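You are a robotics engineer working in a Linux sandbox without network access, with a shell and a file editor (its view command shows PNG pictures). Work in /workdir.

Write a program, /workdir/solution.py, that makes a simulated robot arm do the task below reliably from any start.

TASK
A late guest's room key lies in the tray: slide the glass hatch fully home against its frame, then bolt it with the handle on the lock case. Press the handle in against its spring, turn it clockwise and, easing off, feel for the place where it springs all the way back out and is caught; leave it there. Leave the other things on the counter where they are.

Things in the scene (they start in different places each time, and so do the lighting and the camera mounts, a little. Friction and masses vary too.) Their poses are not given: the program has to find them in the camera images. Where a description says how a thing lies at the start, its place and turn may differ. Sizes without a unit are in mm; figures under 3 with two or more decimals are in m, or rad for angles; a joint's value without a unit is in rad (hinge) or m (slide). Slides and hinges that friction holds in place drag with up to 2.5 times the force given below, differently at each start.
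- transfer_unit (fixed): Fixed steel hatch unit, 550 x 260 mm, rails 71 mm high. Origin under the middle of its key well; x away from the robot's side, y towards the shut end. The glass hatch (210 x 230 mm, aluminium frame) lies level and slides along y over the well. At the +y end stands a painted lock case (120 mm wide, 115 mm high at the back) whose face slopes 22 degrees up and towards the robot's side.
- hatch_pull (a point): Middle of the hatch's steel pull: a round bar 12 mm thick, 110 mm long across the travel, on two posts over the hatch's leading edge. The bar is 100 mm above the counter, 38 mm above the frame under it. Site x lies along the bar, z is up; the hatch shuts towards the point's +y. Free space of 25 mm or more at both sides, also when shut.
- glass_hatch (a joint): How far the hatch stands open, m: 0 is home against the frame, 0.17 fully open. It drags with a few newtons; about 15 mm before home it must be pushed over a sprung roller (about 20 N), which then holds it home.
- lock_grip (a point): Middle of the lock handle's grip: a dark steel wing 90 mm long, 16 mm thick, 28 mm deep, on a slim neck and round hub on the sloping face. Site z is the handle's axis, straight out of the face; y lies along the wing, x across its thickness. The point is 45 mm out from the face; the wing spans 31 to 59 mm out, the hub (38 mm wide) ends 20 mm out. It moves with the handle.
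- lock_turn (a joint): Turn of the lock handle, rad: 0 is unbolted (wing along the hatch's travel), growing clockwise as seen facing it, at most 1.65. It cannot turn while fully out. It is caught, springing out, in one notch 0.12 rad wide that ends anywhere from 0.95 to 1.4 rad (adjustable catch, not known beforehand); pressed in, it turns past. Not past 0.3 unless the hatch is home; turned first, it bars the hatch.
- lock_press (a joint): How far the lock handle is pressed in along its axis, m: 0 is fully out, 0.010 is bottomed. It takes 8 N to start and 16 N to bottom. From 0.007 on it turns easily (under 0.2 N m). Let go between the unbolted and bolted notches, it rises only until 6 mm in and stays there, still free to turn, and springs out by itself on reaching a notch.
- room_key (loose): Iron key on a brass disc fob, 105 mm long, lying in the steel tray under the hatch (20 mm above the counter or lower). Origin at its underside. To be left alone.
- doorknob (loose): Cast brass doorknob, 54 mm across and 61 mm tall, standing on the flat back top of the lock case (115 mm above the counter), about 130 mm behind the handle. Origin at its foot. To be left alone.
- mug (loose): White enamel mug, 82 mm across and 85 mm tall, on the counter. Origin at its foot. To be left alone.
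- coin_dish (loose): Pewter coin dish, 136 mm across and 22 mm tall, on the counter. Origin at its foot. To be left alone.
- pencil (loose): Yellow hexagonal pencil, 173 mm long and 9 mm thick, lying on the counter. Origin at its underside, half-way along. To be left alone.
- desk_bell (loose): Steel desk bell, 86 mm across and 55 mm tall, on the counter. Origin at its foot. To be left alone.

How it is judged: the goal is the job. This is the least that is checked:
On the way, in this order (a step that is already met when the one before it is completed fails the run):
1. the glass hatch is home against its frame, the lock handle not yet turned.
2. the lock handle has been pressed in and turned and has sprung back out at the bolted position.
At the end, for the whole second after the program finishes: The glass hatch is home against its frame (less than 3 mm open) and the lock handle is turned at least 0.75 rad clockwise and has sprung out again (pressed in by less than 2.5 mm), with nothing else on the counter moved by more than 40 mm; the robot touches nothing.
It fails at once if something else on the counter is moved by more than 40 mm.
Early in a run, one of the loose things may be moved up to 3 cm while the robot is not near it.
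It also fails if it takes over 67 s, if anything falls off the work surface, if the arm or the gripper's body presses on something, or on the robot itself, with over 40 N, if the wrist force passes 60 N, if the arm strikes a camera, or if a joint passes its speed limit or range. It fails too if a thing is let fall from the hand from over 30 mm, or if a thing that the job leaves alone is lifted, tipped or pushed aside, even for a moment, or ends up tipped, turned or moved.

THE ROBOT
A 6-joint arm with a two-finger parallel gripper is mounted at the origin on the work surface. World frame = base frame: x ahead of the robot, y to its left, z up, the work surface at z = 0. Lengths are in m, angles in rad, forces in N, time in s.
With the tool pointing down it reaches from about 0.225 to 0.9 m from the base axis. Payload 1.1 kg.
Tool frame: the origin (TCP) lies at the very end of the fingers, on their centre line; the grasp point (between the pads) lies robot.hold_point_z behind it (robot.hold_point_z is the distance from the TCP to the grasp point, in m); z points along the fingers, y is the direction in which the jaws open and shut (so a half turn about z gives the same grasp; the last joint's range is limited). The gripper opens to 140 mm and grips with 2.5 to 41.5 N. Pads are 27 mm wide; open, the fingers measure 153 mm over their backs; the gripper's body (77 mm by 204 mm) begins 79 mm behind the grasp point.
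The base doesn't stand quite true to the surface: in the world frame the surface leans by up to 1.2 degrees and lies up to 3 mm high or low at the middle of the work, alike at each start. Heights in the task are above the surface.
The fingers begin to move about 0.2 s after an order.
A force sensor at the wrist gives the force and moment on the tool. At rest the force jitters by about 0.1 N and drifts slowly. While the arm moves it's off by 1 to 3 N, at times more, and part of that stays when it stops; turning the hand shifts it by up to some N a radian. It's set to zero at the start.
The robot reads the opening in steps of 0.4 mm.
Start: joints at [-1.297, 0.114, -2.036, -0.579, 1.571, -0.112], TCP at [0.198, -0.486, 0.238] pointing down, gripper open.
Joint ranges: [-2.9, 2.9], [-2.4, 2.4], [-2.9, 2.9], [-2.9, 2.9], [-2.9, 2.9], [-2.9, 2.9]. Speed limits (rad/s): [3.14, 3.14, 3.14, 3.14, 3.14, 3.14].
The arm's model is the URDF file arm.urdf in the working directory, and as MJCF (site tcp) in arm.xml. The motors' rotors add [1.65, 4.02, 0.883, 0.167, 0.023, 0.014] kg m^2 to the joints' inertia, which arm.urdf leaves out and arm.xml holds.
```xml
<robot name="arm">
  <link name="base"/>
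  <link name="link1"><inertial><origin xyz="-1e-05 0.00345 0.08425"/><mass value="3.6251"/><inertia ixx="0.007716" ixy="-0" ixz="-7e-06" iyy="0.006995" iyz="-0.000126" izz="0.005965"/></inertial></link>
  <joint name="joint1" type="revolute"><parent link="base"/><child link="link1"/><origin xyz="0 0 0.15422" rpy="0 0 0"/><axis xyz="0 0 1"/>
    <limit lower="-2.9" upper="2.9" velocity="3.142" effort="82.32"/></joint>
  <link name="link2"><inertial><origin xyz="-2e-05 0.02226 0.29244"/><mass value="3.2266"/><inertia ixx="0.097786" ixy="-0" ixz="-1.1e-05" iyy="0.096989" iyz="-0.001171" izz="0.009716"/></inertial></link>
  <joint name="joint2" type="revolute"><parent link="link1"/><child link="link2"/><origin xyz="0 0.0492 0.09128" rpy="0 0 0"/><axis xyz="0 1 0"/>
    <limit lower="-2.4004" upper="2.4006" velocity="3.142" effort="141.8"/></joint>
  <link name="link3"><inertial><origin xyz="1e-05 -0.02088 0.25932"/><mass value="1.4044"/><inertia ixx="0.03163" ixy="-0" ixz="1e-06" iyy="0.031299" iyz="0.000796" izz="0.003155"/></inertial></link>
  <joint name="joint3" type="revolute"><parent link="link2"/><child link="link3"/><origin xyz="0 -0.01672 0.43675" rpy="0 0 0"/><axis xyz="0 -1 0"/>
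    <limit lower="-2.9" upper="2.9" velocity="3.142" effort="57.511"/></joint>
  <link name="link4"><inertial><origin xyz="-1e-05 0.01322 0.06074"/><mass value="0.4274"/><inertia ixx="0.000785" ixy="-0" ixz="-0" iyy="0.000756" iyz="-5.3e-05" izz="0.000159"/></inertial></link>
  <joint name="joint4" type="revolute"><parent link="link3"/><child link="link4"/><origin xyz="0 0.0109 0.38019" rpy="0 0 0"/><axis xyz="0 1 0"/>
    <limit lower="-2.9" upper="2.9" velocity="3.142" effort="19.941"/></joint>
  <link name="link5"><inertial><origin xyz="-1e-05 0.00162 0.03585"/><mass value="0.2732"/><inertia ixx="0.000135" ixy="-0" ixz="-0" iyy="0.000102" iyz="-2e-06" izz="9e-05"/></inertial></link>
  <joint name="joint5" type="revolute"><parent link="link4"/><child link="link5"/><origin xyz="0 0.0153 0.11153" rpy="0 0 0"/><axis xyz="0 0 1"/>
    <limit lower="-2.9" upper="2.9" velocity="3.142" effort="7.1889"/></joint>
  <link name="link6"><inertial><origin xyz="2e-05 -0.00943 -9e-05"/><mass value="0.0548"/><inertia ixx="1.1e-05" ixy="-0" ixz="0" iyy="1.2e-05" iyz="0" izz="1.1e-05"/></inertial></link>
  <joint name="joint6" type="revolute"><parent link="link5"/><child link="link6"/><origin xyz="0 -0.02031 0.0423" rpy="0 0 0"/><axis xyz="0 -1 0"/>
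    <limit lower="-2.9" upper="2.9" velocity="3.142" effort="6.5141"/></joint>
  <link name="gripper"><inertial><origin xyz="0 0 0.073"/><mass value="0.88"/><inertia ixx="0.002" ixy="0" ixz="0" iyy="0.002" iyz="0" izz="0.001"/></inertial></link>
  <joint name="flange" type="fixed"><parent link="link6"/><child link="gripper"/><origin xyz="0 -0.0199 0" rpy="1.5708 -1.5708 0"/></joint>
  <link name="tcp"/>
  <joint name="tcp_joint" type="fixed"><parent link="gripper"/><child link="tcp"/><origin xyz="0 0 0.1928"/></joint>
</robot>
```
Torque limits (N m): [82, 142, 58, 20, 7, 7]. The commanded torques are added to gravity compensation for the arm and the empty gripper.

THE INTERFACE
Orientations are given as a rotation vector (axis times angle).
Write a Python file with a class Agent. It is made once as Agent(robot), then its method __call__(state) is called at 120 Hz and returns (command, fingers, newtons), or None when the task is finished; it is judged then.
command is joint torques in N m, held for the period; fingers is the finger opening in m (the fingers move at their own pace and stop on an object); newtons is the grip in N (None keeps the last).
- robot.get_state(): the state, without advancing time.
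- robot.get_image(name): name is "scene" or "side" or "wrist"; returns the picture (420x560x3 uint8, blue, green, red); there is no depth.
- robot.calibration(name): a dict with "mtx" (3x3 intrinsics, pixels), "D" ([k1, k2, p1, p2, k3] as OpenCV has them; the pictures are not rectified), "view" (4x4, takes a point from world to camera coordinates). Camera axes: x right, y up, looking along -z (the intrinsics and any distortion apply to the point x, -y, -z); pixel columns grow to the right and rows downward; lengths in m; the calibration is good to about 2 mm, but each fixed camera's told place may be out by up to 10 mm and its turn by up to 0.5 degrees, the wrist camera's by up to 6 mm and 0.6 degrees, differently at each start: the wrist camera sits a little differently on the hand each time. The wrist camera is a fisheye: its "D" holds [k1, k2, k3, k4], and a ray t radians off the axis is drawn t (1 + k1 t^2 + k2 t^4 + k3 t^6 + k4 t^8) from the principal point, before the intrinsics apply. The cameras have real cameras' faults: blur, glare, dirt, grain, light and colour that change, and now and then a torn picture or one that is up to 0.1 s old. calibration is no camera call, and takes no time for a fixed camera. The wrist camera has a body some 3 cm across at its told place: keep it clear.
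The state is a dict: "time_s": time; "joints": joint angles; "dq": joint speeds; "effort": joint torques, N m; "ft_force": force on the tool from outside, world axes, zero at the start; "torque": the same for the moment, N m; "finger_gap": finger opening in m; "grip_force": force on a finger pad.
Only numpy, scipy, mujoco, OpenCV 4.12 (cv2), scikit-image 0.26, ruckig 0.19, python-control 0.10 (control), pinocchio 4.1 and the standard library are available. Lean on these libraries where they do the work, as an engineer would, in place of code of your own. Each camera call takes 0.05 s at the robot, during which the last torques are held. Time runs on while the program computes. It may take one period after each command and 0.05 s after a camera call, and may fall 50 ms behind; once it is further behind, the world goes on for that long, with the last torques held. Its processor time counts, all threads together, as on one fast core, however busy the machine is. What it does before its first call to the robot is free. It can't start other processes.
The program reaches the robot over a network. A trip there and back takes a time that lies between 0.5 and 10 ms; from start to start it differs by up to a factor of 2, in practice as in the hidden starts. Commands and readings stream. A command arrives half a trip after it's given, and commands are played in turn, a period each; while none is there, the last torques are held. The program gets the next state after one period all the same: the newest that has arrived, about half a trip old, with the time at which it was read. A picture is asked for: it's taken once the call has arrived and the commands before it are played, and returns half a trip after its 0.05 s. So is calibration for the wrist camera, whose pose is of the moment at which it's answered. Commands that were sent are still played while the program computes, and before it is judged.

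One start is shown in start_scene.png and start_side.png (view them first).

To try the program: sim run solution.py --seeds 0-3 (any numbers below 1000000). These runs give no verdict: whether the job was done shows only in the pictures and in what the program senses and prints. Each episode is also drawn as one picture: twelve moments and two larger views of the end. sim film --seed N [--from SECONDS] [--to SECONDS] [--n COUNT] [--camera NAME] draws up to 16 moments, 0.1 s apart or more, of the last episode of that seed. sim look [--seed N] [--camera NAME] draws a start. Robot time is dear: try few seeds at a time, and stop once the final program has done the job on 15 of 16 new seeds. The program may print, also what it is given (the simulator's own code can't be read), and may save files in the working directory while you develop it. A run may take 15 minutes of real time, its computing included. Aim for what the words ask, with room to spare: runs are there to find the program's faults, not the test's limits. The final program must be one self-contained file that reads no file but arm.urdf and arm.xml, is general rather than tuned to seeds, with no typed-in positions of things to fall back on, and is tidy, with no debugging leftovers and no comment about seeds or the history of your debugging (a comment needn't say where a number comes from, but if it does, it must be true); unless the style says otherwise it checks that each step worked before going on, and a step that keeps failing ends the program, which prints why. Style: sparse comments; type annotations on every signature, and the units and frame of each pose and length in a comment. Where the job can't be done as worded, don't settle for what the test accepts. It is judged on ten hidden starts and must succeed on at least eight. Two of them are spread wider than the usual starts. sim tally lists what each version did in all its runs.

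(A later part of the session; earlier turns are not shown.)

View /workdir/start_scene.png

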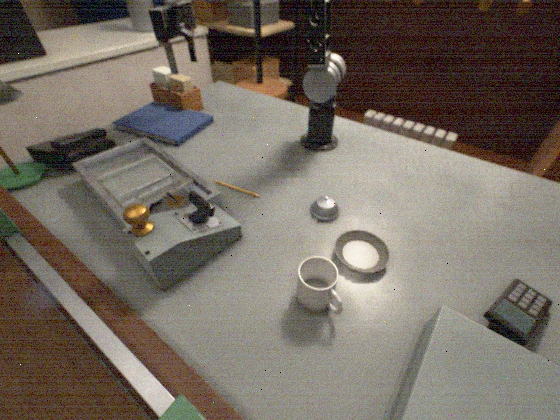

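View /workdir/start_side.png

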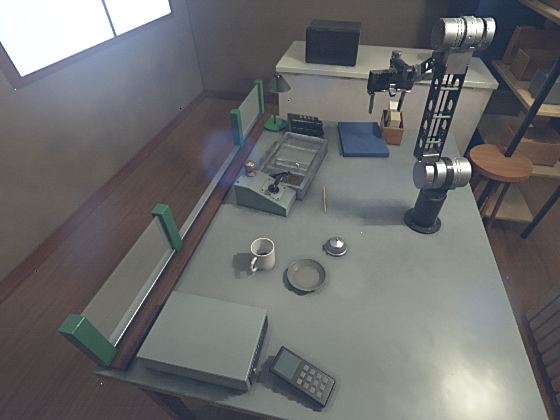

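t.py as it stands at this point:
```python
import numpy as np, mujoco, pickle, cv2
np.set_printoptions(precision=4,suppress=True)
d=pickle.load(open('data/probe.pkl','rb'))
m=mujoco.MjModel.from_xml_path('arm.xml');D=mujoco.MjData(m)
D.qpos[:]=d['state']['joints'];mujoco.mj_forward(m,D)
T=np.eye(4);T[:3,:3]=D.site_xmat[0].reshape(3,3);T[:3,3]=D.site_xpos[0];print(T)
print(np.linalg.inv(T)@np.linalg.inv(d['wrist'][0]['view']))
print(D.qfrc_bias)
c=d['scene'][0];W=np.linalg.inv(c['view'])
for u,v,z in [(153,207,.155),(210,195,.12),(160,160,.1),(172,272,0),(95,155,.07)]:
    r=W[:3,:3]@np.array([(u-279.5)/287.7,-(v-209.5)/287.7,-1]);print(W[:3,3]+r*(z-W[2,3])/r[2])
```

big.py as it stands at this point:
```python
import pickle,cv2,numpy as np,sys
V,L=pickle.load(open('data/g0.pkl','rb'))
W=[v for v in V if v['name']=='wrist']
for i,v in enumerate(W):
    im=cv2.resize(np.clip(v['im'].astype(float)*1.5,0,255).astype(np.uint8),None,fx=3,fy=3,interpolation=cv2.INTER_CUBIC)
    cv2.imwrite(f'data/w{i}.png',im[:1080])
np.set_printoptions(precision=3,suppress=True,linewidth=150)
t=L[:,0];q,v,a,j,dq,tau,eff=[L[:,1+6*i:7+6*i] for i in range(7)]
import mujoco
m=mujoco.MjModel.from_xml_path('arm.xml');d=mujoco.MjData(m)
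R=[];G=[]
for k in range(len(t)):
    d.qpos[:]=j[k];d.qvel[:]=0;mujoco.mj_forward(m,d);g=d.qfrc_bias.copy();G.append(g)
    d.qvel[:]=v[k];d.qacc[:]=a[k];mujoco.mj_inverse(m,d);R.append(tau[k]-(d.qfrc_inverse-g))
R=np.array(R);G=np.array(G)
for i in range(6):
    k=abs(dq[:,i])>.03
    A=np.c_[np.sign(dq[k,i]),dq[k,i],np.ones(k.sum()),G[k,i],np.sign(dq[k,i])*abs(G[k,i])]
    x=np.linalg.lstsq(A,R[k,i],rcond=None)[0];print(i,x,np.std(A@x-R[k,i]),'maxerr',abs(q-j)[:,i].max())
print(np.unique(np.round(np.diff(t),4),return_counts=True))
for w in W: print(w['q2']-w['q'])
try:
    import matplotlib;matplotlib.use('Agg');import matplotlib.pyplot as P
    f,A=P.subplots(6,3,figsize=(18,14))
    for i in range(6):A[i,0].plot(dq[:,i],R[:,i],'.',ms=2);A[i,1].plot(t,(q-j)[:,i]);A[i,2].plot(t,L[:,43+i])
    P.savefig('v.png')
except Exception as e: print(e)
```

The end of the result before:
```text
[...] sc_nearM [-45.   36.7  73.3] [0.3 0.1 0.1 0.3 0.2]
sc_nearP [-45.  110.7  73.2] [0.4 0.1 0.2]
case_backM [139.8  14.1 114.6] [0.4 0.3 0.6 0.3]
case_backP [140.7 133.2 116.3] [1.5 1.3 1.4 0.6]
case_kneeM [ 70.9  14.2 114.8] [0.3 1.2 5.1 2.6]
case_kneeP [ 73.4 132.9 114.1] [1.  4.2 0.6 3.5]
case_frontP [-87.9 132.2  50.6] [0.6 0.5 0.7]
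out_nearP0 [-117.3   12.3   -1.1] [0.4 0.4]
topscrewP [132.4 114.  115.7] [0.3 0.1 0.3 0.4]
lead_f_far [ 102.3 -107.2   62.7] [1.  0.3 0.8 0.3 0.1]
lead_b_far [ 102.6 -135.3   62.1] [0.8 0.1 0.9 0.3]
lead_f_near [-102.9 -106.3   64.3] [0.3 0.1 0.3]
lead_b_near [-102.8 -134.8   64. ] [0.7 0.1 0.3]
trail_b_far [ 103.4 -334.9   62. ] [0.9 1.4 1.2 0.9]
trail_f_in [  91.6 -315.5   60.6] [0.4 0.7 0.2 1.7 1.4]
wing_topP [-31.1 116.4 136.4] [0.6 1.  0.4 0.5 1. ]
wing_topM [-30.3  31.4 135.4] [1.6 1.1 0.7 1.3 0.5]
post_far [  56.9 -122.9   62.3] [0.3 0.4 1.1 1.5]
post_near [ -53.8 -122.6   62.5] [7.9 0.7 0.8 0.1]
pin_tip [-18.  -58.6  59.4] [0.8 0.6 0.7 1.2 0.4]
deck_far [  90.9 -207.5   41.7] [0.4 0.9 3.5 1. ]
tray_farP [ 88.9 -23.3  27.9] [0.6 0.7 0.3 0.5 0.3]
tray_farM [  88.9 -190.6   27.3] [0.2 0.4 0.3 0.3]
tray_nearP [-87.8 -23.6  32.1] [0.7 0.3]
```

```bash
cd /workdir; cat > solution.py <<'E'
"""Slide the glass hatch home, then bolt it with the push-and-turn handle.

Units are m, rad, s and N unless noted. A pose is a 4x4 matrix. Frames:
  world  the robot's base frame.
  unit   on the counter, under the middle of the frame that the hatch shuts against;
         x away from the robot's side, y the way the hatch shuts, z up.
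  tool   at the fingertips; z along the fingers, y across the jaws.
"""
from __future__ import annotations

from collections.abc import Callable, Generator, Iterator
from dataclasses import dataclass
from typing import Any, TypeVar

import cv2
import mujoco
import numpy as np
from ruckig import InputParameter, Ruckig, Trajectory
from scipy.ndimage import map_coordinates
from scipy.optimize import least_squares
from scipy.spatial.transform import Rotation

T = TypeVar("T")
Array = np.ndarray
Command = tuple[Array, float, float]  # joint torques (N m), finger opening (m), grip (N)
Steps = Generator[Command, None, T]

DT = 1 / 120  # s
X, Y, Z = np.eye(3)


class StepFailed(Exception):
    """A step of the job did not work; the message says why."""


def pose(position: Any = (0, 0, 0), rotvec: Any = (0, 0, 0)) -> Array:
    """Pose from a position (m) and a rotation vector (rad), both in the parent frame."""
    result = np.eye(4)
    result[:3, :3] = Rotation.from_rotvec(rotvec).as_matrix()
    result[:3, 3] = position
    return result


def pose_error(goal: Array, now: Array) -> Array:
    """Shift (m) and rotation vector (rad) from one world pose to another, in world axes."""
    turn = Rotation.from_matrix(goal[:3, :3] @ now[:3, :3].T).as_rotvec()
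    return np.r_[goal[:3, 3] - now[:3, 3], turn]


def transform(frame: Array, points: Array) -> Array:
    """Points (m) given in a frame, expressed in that frame's parent."""
    return points @ frame[:3, :3].T + frame[:3, 3]


# ---------------------------------------------------------------- shape of the unit

DOWN = pose(rotvec=np.pi * X)  # tool pointing down, jaws along the parent's y
SLOPE = np.radians(22)
FACE = pose((-0.009, 0.0737, 0.0823), -SLOPE * Y)  # unit frame, m: foot of the handle's axis
GRIP_OUT = 0.045  # m from the face to the middle of the wing
WING_THICKNESS = 0.016  # m
PULL_HOME = np.array([0.0, -0.015, 0.100])  # unit frame, m: middle of the pull, hatch shut
PULL_THICKNESS = 0.012  # m
HATCH_TRAVEL = 0.17  # m


@dataclass
class Edges:
    """Samples along straight edges: points (m) and unit tangents, in the unit frame."""

    points: Array
    tangents: Array

    @staticmethod
    def along(lines: list[Any], spacing: float) -> Edges:
        """Samples polylines (unit frame, m) about every `spacing` m."""
        points, tangents = [], []
        for line in lines:
            corners = np.asarray(line, float)
            for a, b in zip(corners, corners[1:]):
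                length = np.linalg.norm(b - a)
                count = max(2, round(length / spacing))
                points += [a + (b - a) * (i + 0.5) / count for i in range(count)]
                tangents += [(b - a) / length] * count
        return Edges(np.array(points), np.array(tangents))

    def __add__(self, other: Edges) -> Edges:
        return Edges(np.r_[self.points, other.points], np.r_[self.tangents, other.tangents])


def rectangle(x0: float, x1: float, y0: float, y1: float, z: float) -> Array:
    """Closed level outline, m, in the frame of its arguments."""
    return np.array([(x0, y0, z), (x1, y0, z), (x1, y1, z), (x0, y1, z), (x0, y0, z)])


# Outlines in the unit frame, m.
RAILS_OUTSIDE = [(-0.05, 0.013, 0.071), (-0.12, 0.013, 0.071), (-0.12, -0.423, 0.071),
                 (0.12, -0.423, 0.071), (0.12, 0.013, 0.071)]
RAILS_INSIDE = rectangle(-0.102, 0.102, -0.416, 0.0, 0.071)
CASE_TOP = [(-0.088, 0.0135, 0.0505), (-0.088, 0.1335, 0.0505), (0.072, 0.1335, 0.115),
            (0.14, 0.1335, 0.115), (0.14, 0.0135, 0.115), (0.072, 0.0135, 0.115),
            (-0.03, 0.0135, 0.074)]
LOCK_PLATE = transform(FACE, rectangle(-0.044, 0.044, -0.044, 0.044, 0.0025))
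BODY_EDGES = (Edges.along([RAILS_OUTSIDE, RAILS_INSIDE, CASE_TOP], 0.014)
              + Edges.along([LOCK_PLATE], 0.006))
# The cross members and the pull of the shut hatch.
HATCH_EDGES = Edges.along(
    [[(-0.09, y, 0.062), (0.09, y, 0.062)] for y in (0.0, -0.028, -0.209, -0.229)]
    + [[PULL_HOME + (-0.045, y, 0), PULL_HOME + (0.045, y, 0)] for y in (-0.006, 0.006)], 0.01)


def opened_hatch(opening: float) -> Edges:
    """Edges of the hatch standing open by `opening` m."""
    return Edges(HATCH_EDGES.points - opening * Y, HATCH_EDGES.tangents)


# ---------------------------------------------------------------- vision

def direction_field(gradient: Array, valid: Array) -> Array:
    """Edge direction as a doubled complex angle, so that light-to-dark and dark-to-light agree.

    Its magnitude is near 1 on a clear edge and near 0 in grain.
    """
    strength = np.abs(gradient)
    floor = 2.5 * np.median(strength[valid]) + 1e-3
    return (valid * gradient**2 / (strength**2 + floor**2)).astype(np.complex64)


def image_gradient(grey: Array) -> Array:
    return cv2.Sobel(grey, cv2.CV_32F, 1, 0) + 1j * cv2.Sobel(grey, cv2.CV_32F, 0, 1)


def sample(field: Array, pixels: Array) -> Array:
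    return map_coordinates(field, [pixels[..., 1], pixels[..., 0]], order=1)


class View:
    """A wrist picture taken at rest with the fingers wide open."""

    def __init__(self, image: Array, calibration: dict[str, Array]) -> None:
        self.mtx = np.asarray(calibration["mtx"], float)
        self.distortion = np.asarray(calibration["D"], float)
        # World to camera, m, with OpenCV's camera axes.
        self.from_world = np.diag([1.0, -1.0, -1.0, 1.0]) @ calibration["view"]
        grey = cv2.cvtColor(image, cv2.COLOR_BGR2GRAY).astype(np.float32)
        self.grey = cv2.GaussianBlur(np.sqrt(grey + 4), (0, 0), 0.9)
        self.valid = np.zeros(grey.shape, bool)  # pixels that the gripper does not hide
        self.valid[3:228, 3:-3] = True
        self.valid[228:335, 150:375] = True
        self.gradient = image_gradient(self.grey)
        self.field = direction_field(self.gradient, self.valid)

    def project(self, points: Array, unit: Array, mount: Array) -> Array:
        """Pixels of unit-frame points (m); `mount` corrects the camera's told pose."""
        rays = transform(mount @ self.from_world @ unit, points)
        flat = rays[:, None, :2] / np.maximum(rays[:, None, 2:], 1e-3)
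        return cv2.fisheye.distortPoints(flat, self.mtx, self.distortion)[:, 0]

    def outline(self, edges: Edges, unit: Array, mount: Array) -> tuple[Array, Array]:
        """Pixels of the edge samples, and their normals in the picture as complex numbers."""
        pixels = self.project(edges.points, unit, mount)
        step = self.project(edges.points + 1e-3 * edges.tangents, unit, mount) - pixels
        normals = step[:, 1] - 1j * step[:, 0]
        return pixels, normals / (np.abs(normals) + 1e-12)

    def sees(self, pixels: Array) -> Array:
        return sample(self.valid.astype(np.float32), pixels) > 0.99

    def agreement(self, pixels: Array, normals: Array) -> Array:
        """Per sample: 1 where the picture has that edge, 0 where it has none."""
        return (sample(self.field, pixels) * np.conj(normals) ** 2).real

    def plan_field(self, plane: Array, cell: float, size: int) -> Array:
        """Direction field on a square grid of `cell` m, from the origin of a plane's world pose."""
        homography = (self.from_world @ plane)[:3, [0, 1, 3]] * (cell, cell, 1)
        maps = cv2.fisheye.initUndistortRectifyMap(
            self.mtx, self.distortion, np.linalg.inv(homography), np.eye(3), (size, size),
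            cv2.CV_32FC1)
        grey = cv2.remap(cv2.GaussianBlur(self.grey, (0, 0), 0.8), *maps, cv2.INTER_LINEAR)
        valid = cv2.erode(cv2.remap(self.valid.astype(np.uint8), *maps, cv2.INTER_NEAREST), None)
        return direction_field(image_gradient(grey), valid > 0)


def search_unit(view: View, centre: Array) -> tuple[Array, float]:
    """Rough world pose of the unit near a world point (m), and how well it matches (0 to 1)."""
    cell, layer = 0.004, 0.012  # m
    reach, margin = 100, 115  # cells: of the search each way, and of the unit from its origin
    span, size = 2 * reach, 2 * (reach + margin)
    corner = np.r_[centre[:2] - (reach + margin) * cell, 0]
    levels = np.round(BODY_EDGES.points[:, 2] / layer).astype(int)
    fields = {}
    for level in set(levels):
        field = view.plan_field(pose(corner + level * layer * Z), cell, size)
        fields[level] = (field.real.copy(), field.imag.copy())
    best, best_score = np.eye(4), -np.inf
    for yaw in np.radians(np.arange(-45, 45.1, 1.5)):
        turn = pose(rotvec=yaw * Z)
        offsets = np.round(transform(turn, BODY_EDGES.points)[:, :2] / cell).astype(int) + margin
        tangents = transform(turn, BODY_EDGES.tangents)
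        angles = 2 * np.arctan2(tangents[:, 0], -tangents[:, 1])
        score = np.zeros((span, span), np.float32)
        for level, (col, row), angle in zip(levels, offsets, angles):
            for part, weight in zip(fields[level], (np.cos(angle), np.sin(angle))):
                score = cv2.scaleAdd(part[row:row + span, col:col + span], weight, score)
        _, peak, _, (col, row) = cv2.minMaxLoc(score)
        if peak > best_score:
            best = pose(corner + cell * np.array([col + margin, row + margin, 0]), yaw * Z)
            best_score = peak
    return best, best_score / len(levels)


def best_shift(view: View, pixels: Array, normals: Array) -> Array:
    """Shift in pixels that best lays a projected outline over the picture."""
    steps = np.arange(-24, 24.1, 1.5)
    shifts = np.stack(np.meshgrid(steps, steps), -1).reshape(-1, 1, 2)
    return shifts[view.agreement(pixels + shifts, normals).sum(1).argmax(), 0]


def match_edges(view: View, pixels: Array, normals: Array, radius: float) -> tuple[Array, ...]:
    """The picture's edge nearest each sample, within `radius` pixels: place, normal, weight."""
    across = np.c_[normals.real, normals.imag]
    offsets = np.linspace(-radius, radius, 33)
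    probes = pixels[:, None] + offsets[:, None] * across[:, None]
    strength = np.abs((sample(view.gradient, probes) * np.conj(normals)[:, None]).real)
    inner = strength[:, 1:-1]
    peaks = inner * (inner >= strength[:, :-2]) * (inner >= strength[:, 2:])
    pick = (peaks * np.exp(-2 * (offsets[1:-1] / radius) ** 2)).argmax(1)
    found = probes[np.arange(len(pixels)), pick + 1]
    return found, across, np.clip(view.agreement(found, normals), 0, 1) * (peaks.max(1) > 0)


@dataclass
class Estimate:
    unit: Array  # world pose, m
    mount: Array  # correction to the wrist camera's told pose, camera frame, m

    def quality(self, view: View, edges: Edges) -> float:
        """Mean agreement of the edges in view with the picture, 0 to 1."""
        pixels, normals = view.outline(edges, self.unit, self.mount)
        return view.agreement(pixels, normals).sum() / max(view.sees(pixels).sum(), 30)


def refine_unit(views: list[View], rough: Array) -> Estimate:
    """Fits the unit's world pose and the camera's mounting error to all the views at once."""
    # Expected size of each correction, m and rad: unit shift and turn, camera shift and turn.
    spread = np.repeat([0.03, 0.003, 0.008, 0.05, 0.002, 0.004], [2, 1, 2, 1, 3, 3])

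    def unpack(x: Array) -> tuple[Array, Array]:
        unit_shift, unit_turn, camera_shift, camera_turn = (x * spread).reshape(4, 3)
        return rough @ pose(unit_shift, unit_turn), pose(camera_shift, camera_turn)

    def residuals(x: Array, matches: list[tuple[Array, ...]]) -> Array:
        unit, mount = unpack(x)
        misses = [weight * ((view.project(BODY_EDGES.points, unit, mount) - found) * across).sum(1)
                  for view, (found, across, weight) in zip(views, matches)]
        return np.concatenate([x, *misses])

    x = np.zeros(12)
    for round_, radius in enumerate((6, 5, 4, 3, 2.5)):
        matches = []
        for view in views:
            pixels, normals = view.outline(BODY_EDGES, *unpack(x))
            if round_ == 0:
                pixels = pixels + best_shift(view, pixels, normals)
            matches.append(match_edges(view, pixels, normals, radius))
        x = least_squares(residuals, x, args=(matches,), loss="soft_l1", f_scale=radius / 5,
                          max_nfev=20, ftol=1e-4).x
    return Estimate(*unpack(x))


def measure_opening(views: list[View], estimate: Estimate) -> tuple[float, float]:
    """How far the hatch stands open (m), and how well that matches the views (0 to 1)."""
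    openings = np.arange(-0.006, HATCH_TRAVEL + 0.008, 0.001)
    scores = [np.mean([estimate.quality(view, opened_hatch(opening)) for view in views])
              for opening in openings]
    return openings[np.argmax(scores)], max(scores)


# ---------------------------------------------------------------- motion

BANDWIDTH = 21.0  # rad/s
DAMPING = 1.5 * BANDWIDTH  # 1/s
DRY_FRICTION = np.array([1.3, 1.8, 0.85, 0.38, 0.10, 0.11])  # N m
VISCOUS_FRICTION = np.array([0.9, 0.6, 0.6, 0.2, 0.2, 0.17])  # N m s/rad
TORQUE_LIMIT = np.array([82.0, 141.0, 57.0, 19.9, 7.0, 6.5])  # N m
FORCE_LIMIT = 48.0  # N at the wrist
WIDE_OPEN = 0.14  # m
FULL_GRIP = 41.5  # N
STILL = np.zeros(6)


def profile(duration_scale: float, speed: float) -> Iterator[tuple[float, float, float]]:
    """Jerk-limited progress from 0 to 1 and its two derivatives, once per period."""
    request = InputParameter(1)
    request.target_position = [1.0]
    request.max_velocity = [speed / duration_scale]
    request.max_acceleration = [3 * speed / duration_scale]
    request.max_jerk = [20 * speed / duration_scale]
    trajectory = Trajectory(1)
    Ruckig(1).calculate(request, trajectory)
    for t in np.arange(DT, trajectory.duration + DT, DT):
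        (progress,), (rate,), (acceleration,) = trajectory.at_time(min(t, trajectory.duration))
        yield progress, rate, acceleration


class Arm:
    """Impedance control of the tool, with an optional force-controlled direction."""

    def __init__(self) -> None:
        self.model = mujoco.MjModel.from_xml_path("arm.xml")
        self.data = mujoco.MjData(self.model)
        self.jacobian = np.zeros((6, 6))
        self.inertia = np.zeros((6, 6))
        self.state: dict[str, Any] = {}
        self.tool = np.eye(4)  # measured world pose, m
        self.target = np.eye(4)  # wanted world pose, m
        self.force = np.zeros(3)  # smoothed wrist force, world axes
        self.fingers = WIDE_OPEN
        self.free_axis = np.zeros(3)  # world direction without a spring; zero for none
        self.push = 0.0  # N along the free axis

    def update(self, state: dict[str, Any]) -> None:
        self.state = state
        self.data.qpos[:] = state["joints"]
        mujoco.mj_fwdPosition(self.model, self.data)
        mujoco.mj_jacSite(self.model, self.data, self.jacobian[:3], self.jacobian[3:], 0)
        mujoco.mj_fullM(self.model, self.data, self.inertia)
        self.tool = np.eye(4)
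        self.tool[:3, :3] = self.data.site_xmat[0].reshape(3, 3)
        self.tool[:3, 3] = self.data.site_xpos[0]
        self.force += 0.3 * (state["ft_force"] - self.force)

    def command(self, twist: Array = STILL, acceleration: Array = STILL) -> Command:
        """Follows the target; its twist and acceleration are in world axes, m and rad."""
        inverse = np.linalg.inv(self.jacobian)
        free = np.r_[self.free_axis, 0, 0, 0]
        held = np.eye(6) - np.outer(free, free)
        stiffness = BANDWIDTH**2 * held @ inverse.T @ self.inertia @ inverse @ held
        wrench = stiffness @ pose_error(self.target, self.tool) + self.push * free
        speeds = inverse @ twist
        torque = (self.jacobian.T @ wrench
                  + self.inertia @ (inverse @ acceleration + DAMPING * (speeds - self.state["dq"]))
                  + DRY_FRICTION * np.tanh(speeds / 0.01) + VISCOUS_FRICTION * speeds)
        return np.clip(torque, -TORQUE_LIMIT, TORQUE_LIMIT), self.fingers, FULL_GRIP

    def hold(self, seconds: float) -> Steps[None]:
        for _ in range(round(seconds / DT)):
            yield self.command()

    def rest(self) -> Steps[None]:
        """Settles, then leaves the arm to its joint friction so that time may be spent computing."""
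        yield from self.hold(0.2)
        for _ in range(16):
            yield np.zeros(6), self.fingers, FULL_GRIP

    def move(self, goal: Array, speed: float = 0.4, turn_speed: float = 1.2,
             stop: Callable[[], bool] = lambda: False) -> Steps[bool]:
        """Straight move to a world pose at m/s and rad/s; False if `stop` cut it short."""
        start = self.target
        path = pose_error(goal, start)
        seconds = max(np.linalg.norm(path[:3]) / speed, np.linalg.norm(path[3:]) / turn_speed, 0.05)
        for progress, rate, acceleration in profile(seconds, 1.0):
            if stop():
                return False
            self.target = pose(rotvec=progress * path[3:]) @ start
            self.target[:3, 3] = start[:3, 3] + progress * path[:3]
            yield self.command(rate * path, acceleration * path)
        return True

    def approach(self, goal: Array) -> Steps[bool]:
        """Slow move to a world pose; False if the tool meets something on the way."""
        yield from self.hold(0.15)
        before = self.force.copy()
        return (yield from self.move(goal, 0.07,
                                     stop=lambda: np.linalg.norm(self.force - before) > 9))

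    def set_fingers(self, opening: float) -> Steps[float]:
        """Orders an opening (m) and returns the one at which the fingers come to rest."""
        self.fingers = opening
        yield from self.hold(0.3)
        for _ in range(20):
            gap = self.state["finger_gap"]
            yield from self.hold(0.12)
            if abs(self.state["finger_gap"] - gap) < 0.0006:
                break
        return self.state["finger_gap"]

    def ramp_push(self, newtons: float, seconds: float) -> Steps[None]:
        for self.push in np.linspace(self.push, newtons, round(seconds / DT)):
            yield self.command()

    def stiffen(self) -> None:
        """Ends force control and holds the tool where it is."""
        self.free_axis, self.push, self.target = np.zeros(3), 0.0, self.tool


# ---------------------------------------------------------------- the job

# Tool poses, m. The overview is swung about the base axis by each bearing (rad) in turn.
OVERVIEW = pose((0.56, 0.0, 0.45), -0.15 * Y) @ DOWN
OVERVIEW_BEARINGS = (-0.2, 0.25, -0.65)
# Unit frame. Different hand turns and tilts tell the camera's mounting error from the unit's pose.
CLOSE_VIEWS = (pose((-0.16, -0.08, 0.26), -0.55 * Y) @ pose(rotvec=np.pi / 2 * Z) @ DOWN,
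               pose((-0.01, -0.08, 0.26)) @ DOWN)
MIN_MATCH = 0.25
ATTEMPTS = 3

HOME_TOLERANCE = 0.003  # m
HATCH_PUSH_LIMIT = 36.0  # N
PRESS_FORCE = 23.0  # N, covers the spring and the arm's own friction
FREE_DEPTH = 0.007  # m pressed in, from where the handle turns easily
EASE_OFF_TURN = 0.6  # rad, between the two notches
LAST_TURN = 1.52  # rad, past the furthest notch and short of the end stop


class Agent:
    def __init__(self, robot: Any) -> None:
        self.robot = robot
        self.arm = Arm()
        self.views: list[View] = []
        self.estimate = Estimate(np.eye(4), np.eye(4))
        self.steps = self.run()

    def __call__(self, state: dict[str, Any]) -> Command | None:
        self.arm.update(state)
        if np.linalg.norm(self.arm.force) > FORCE_LIMIT:
            print("Stopped: too much force on the wrist.")
            return None
        return next(self.steps, None)

    def run(self) -> Steps[None]:
        self.arm.stiffen()
        try:
            opening = yield from self.locate()
            yield from self.shut_hatch(opening)
            yield from self.bolt()
            print("Done: the hatch is home and bolted.")
        except StepFailed as failure:
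            print(f"Stopped: {failure}.")
        yield from self.arm.rest()

    def look_from(self, tool: Array) -> Steps[View]:
        """Takes a wrist picture from a world pose of the tool."""
        self.arm.fingers = WIDE_OPEN
        yield from self.arm.move(tool)
        yield from self.arm.rest()
        # The median of three pictures thins the grain and drops a torn one.
        images = [self.robot.get_image("wrist") for _ in range(3)]
        return View(np.sort(images, axis=0)[1], self.robot.calibration("wrist"))

    def locate(self) -> Steps[float]:
        """Finds the unit and returns how far the hatch stands open, m."""
        yield from self.arm.move(pose(0.12 * Z) @ self.arm.tool)
        for bearing in OVERVIEW_BEARINGS:
            overview = pose(rotvec=bearing * Z) @ OVERVIEW
            self.views = [(yield from self.look_from(overview))]
            rough, match = search_unit(self.views[0], overview[:3, 3])
            if match < MIN_MATCH:
                continue
            for view in CLOSE_VIEWS:
                self.views.append((yield from self.look_from(rough @ view)))
            self.estimate = refine_unit(self.views, rough)
            fit = min(self.estimate.quality(view, BODY_EDGES) for view in self.views)
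            opening, match = measure_opening(self.views, self.estimate)
            if min(fit, match) >= MIN_MATCH:
                return opening
        raise StepFailed("the hatch unit was not found in the pictures")

    def take_hold(self, grasp: Array, thickness: float) -> Steps[bool]:
        """Grips a part `thickness` m thick at a world pose; False if it is not there."""
        self.arm.fingers = thickness + 0.032
        yield from self.arm.move(grasp @ pose(-0.06 * Z))
        yield from self.arm.set_fingers(self.arm.fingers)
        if not (yield from self.arm.approach(grasp)):
            return False
        gap = yield from self.arm.set_fingers(0.0)
        return abs(gap - thickness) < 0.004

    def let_go(self, opening: float) -> Steps[None]:
        """Opens the fingers to `opening` m and backs away along them."""
        self.arm.stiffen()
        yield from self.arm.set_fingers(opening)
        yield from self.arm.move(self.arm.target @ pose(-0.08 * Z), 0.15)

    def shut_hatch(self, opening: float) -> Steps[None]:
        for _ in range(ATTEMPTS):
            unit = self.estimate.unit
            # The bar sits deep between the pads, which shortens its lever on the wrist.
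            depth = self.robot.hold_point_z + 0.006
            grasp = unit @ pose(PULL_HOME - opening * Y) @ DOWN @ pose(depth * Z)
            if (yield from self.take_hold(grasp, PULL_THICKNESS)):
                yield from self.push_home()
            yield from self.let_go(PULL_THICKNESS + 0.014)
            view = yield from self.look_from(unit @ CLOSE_VIEWS[-1])
            opening, match = measure_opening([view], self.estimate)
            if match >= MIN_MATCH and opening < HOME_TOLERANCE:
                return
        raise StepFailed(f"the hatch still stands {opening * 1000:.0f} mm open")

    def push_home(self) -> Steps[None]:
        """Slides the held hatch, then builds up force until it is over the roller and home."""
        arm, unit = self.arm, self.estimate.unit
        axis = unit[:3, 1]
        home = transform(unit, PULL_HOME) @ axis  # m along the travel

        def remaining() -> float:
            return home - arm.tool[:3, 3] @ axis

        arm.free_axis = axis
        speed = 0.0
        for _ in range(round(8 / DT)):
            if remaining() < 0.004 or arm.push > HATCH_PUSH_LIMIT:
                break
            speed = min(speed + 0.2 * DT, np.clip(2.5 * (remaining() - 0.02), 0.025, 0.08))
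            lag = speed - (arm.jacobian[:3] @ arm.state["dq"]) @ axis
            arm.push += 700 * lag * DT
            yield arm.command(np.r_[speed * axis, 0, 0, 0])
        yield from arm.ramp_push(14.0, 0.05)
        yield from arm.hold(0.4)
        yield from arm.ramp_push(0.0, 0.3)

    def bolt(self) -> Steps[None]:
        grasp = (self.estimate.unit @ FACE @ pose((GRIP_OUT - self.robot.hold_point_z) * Z,
                                                  np.pi / 2 * Z) @ DOWN)
        try:
            if not (yield from self.take_hold(grasp, WING_THICKNESS)):
                raise StepFailed("the lock handle was not where it was seen")
            yield from self.work_handle(grasp)
        except StepFailed:
            yield from self.let_go(WING_THICKNESS + 0.03)
            raise
        yield from self.let_go(WING_THICKNESS + 0.03)

    def work_handle(self, grasp: Array) -> Steps[None]:
        """Presses and turns the handle, held at the world pose `grasp`, until it is caught."""
        arm = self.arm
        axis = grasp[:3, 2]
        out = arm.tool[:3, 3] @ axis  # m along the axis

        def depth() -> float:
            return arm.tool[:3, 3] @ axis - out

        def turn() -> float:
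            return pose_error(arm.tool, grasp)[3:] @ axis

        def turned(angle: float) -> Array:
            return grasp @ pose(rotvec=angle * Z)

        arm.free_axis = axis
        yield from arm.ramp_push(PRESS_FORCE, 0.7)
        yield from arm.hold(0.3)
        if depth() < FREE_DEPTH:
            raise StepFailed("the lock handle would not press in")
        yield from arm.move(turned(EASE_OFF_TURN), turn_speed=0.7,
                            stop=lambda: pose_error(arm.target, arm.tool)[3:] @ axis > 0.2)
        if turn() < EASE_OFF_TURN - 0.15:
            raise StepFailed("the lock handle would not turn")
        yield from arm.ramp_push(0.0, 0.5)
        yield from arm.hold(0.2)
        ledge = depth()
        for end, turn_speed in ((LAST_TURN, 0.22), (EASE_OFF_TURN, 0.15), (LAST_TURN, 0.1)):
            yield from arm.move(turned(end), turn_speed=turn_speed,
                                stop=lambda: ledge - depth() > 0.002)
            # No twist is left on the handle, so that it cannot bind in the notch.
            arm.target = turned(turn())
            yield from arm.ramp_push(-4.0, 0.3)
            yield from arm.hold(0.3)
            sprung = ledge - depth() > 0.0045
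            yield from arm.ramp_push(0.0, 0.2)
            if sprung and turn() > 0.78:
                return
        raise StepFailed("the lock handle did not spring out at the bolted position")
E
cat > vis.py <<'E'
import numpy as np,cv2,solution as S
def draw(v,im,est,op):
    o=cv2.resize(np.clip(im*(110/im[:330].mean()),0,255).astype(np.uint8),None,fx=1.5,fy=1.5,interpolation=cv2.INTER_CUBIC)
    wing=S.Edges.along([S.transform(S.FACE,S.rectangle(-.008,.008,-.045,.045,.059))],.006)
    for e,c in((S.BODY_EDGES,(0,0,255)),(S.opened_hatch(op),(0,255,0)),(wing,(255,255,0))):
        for p in v.project(e.points,est.unit,est.mount):
            cv2.circle(o,tuple(np.round(((p+.5)*1.5-.5)*8).astype(int)),8,c,-1,cv2.LINE_AA,3)
    return o[:500]
E
cat > t.py <<'E'
import pickle,time,numpy as np,cv2,solution as S,vis
np.set_printoptions(precision=2,suppress=True)
V,L=pickle.load(open('data/g0.pkl','rb'))
W=[v for v in V if v['name']=='wrist'];vs=[S.View(w['im'],w['cal']) for w in W]
t=time.process_time();r,m=S.search_unit(vs[0],np.array([.55,-.11,0]));print(r[:3,3]*1e3,m,time.process_time()-t)
for ids in ([0,8,3],[0,9,2],[0,4,9,3],list(range(10))):
    t=time.process_time();e=S.refine_unit([vs[i] for i in ids],r);t1=time.process_time();op=S.measure_opening([vs[i] for i in ids],e)
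    print(e.unit[:3,3]*1e3,S.Rotation.from_matrix(e.unit[:3,:3]).as_euler('xyz',degrees=True),e.mount[:3,3]*1e3,op,np.array([e.quality(vs[i],S.BODY_EDGES) for i in ids]),t1-t,time.process_time()-t1)
a=[vis.draw(vs[i],W[i]['im'],e,op[0]) for i in (0,3,4,8)]
cv2.imwrite('v.png',np.vstack([np.hstack(a[:2]),np.hstack(a[2:])]))
E
python t.py
```

View /workdir/v.png

```text
[634.  74.   0.] 0.5455467278230275 0.6581097070000002
[642.38  71.01  -0.77] [-0.65  0.43  1.93] [-3.92  5.39  0.63] (np.float64(0.107), np.float64(0.8029152100448965)) [0.81 0.92 0.72] 0.37093437399999996 0.2871787619999999
[638.05  73.02   0.24] [-0.53  0.2   2.32] [ 0.58  0.48 -0.  ] (np.float64(0.106), np.float64(0.6440104541715184)) [0.82 0.94 0.9 ] 0.2997959419999998 0.2551002000000002
[641.8   71.07   0.2 ] [-0.73  0.32  2.11] [-3.5   3.11  1.28] (np.float64(0.107), np.float64(0.731188233265608)) [0.81 0.69 0.95 0.72] 0.3768539569999998 0.2983026630000003
[641.73  70.62   0.19] [-0.73  0.42  2.1 ] [-2.95  4.04  1.4 ] (np.float64(0.106), np.float64(0.7096893134072246)) [0.82 0.95 0.89 0.71 0.7  0.74 0.69 0.55 0.91 0.95] 0.8427248489999997 0.4752113290000004
```

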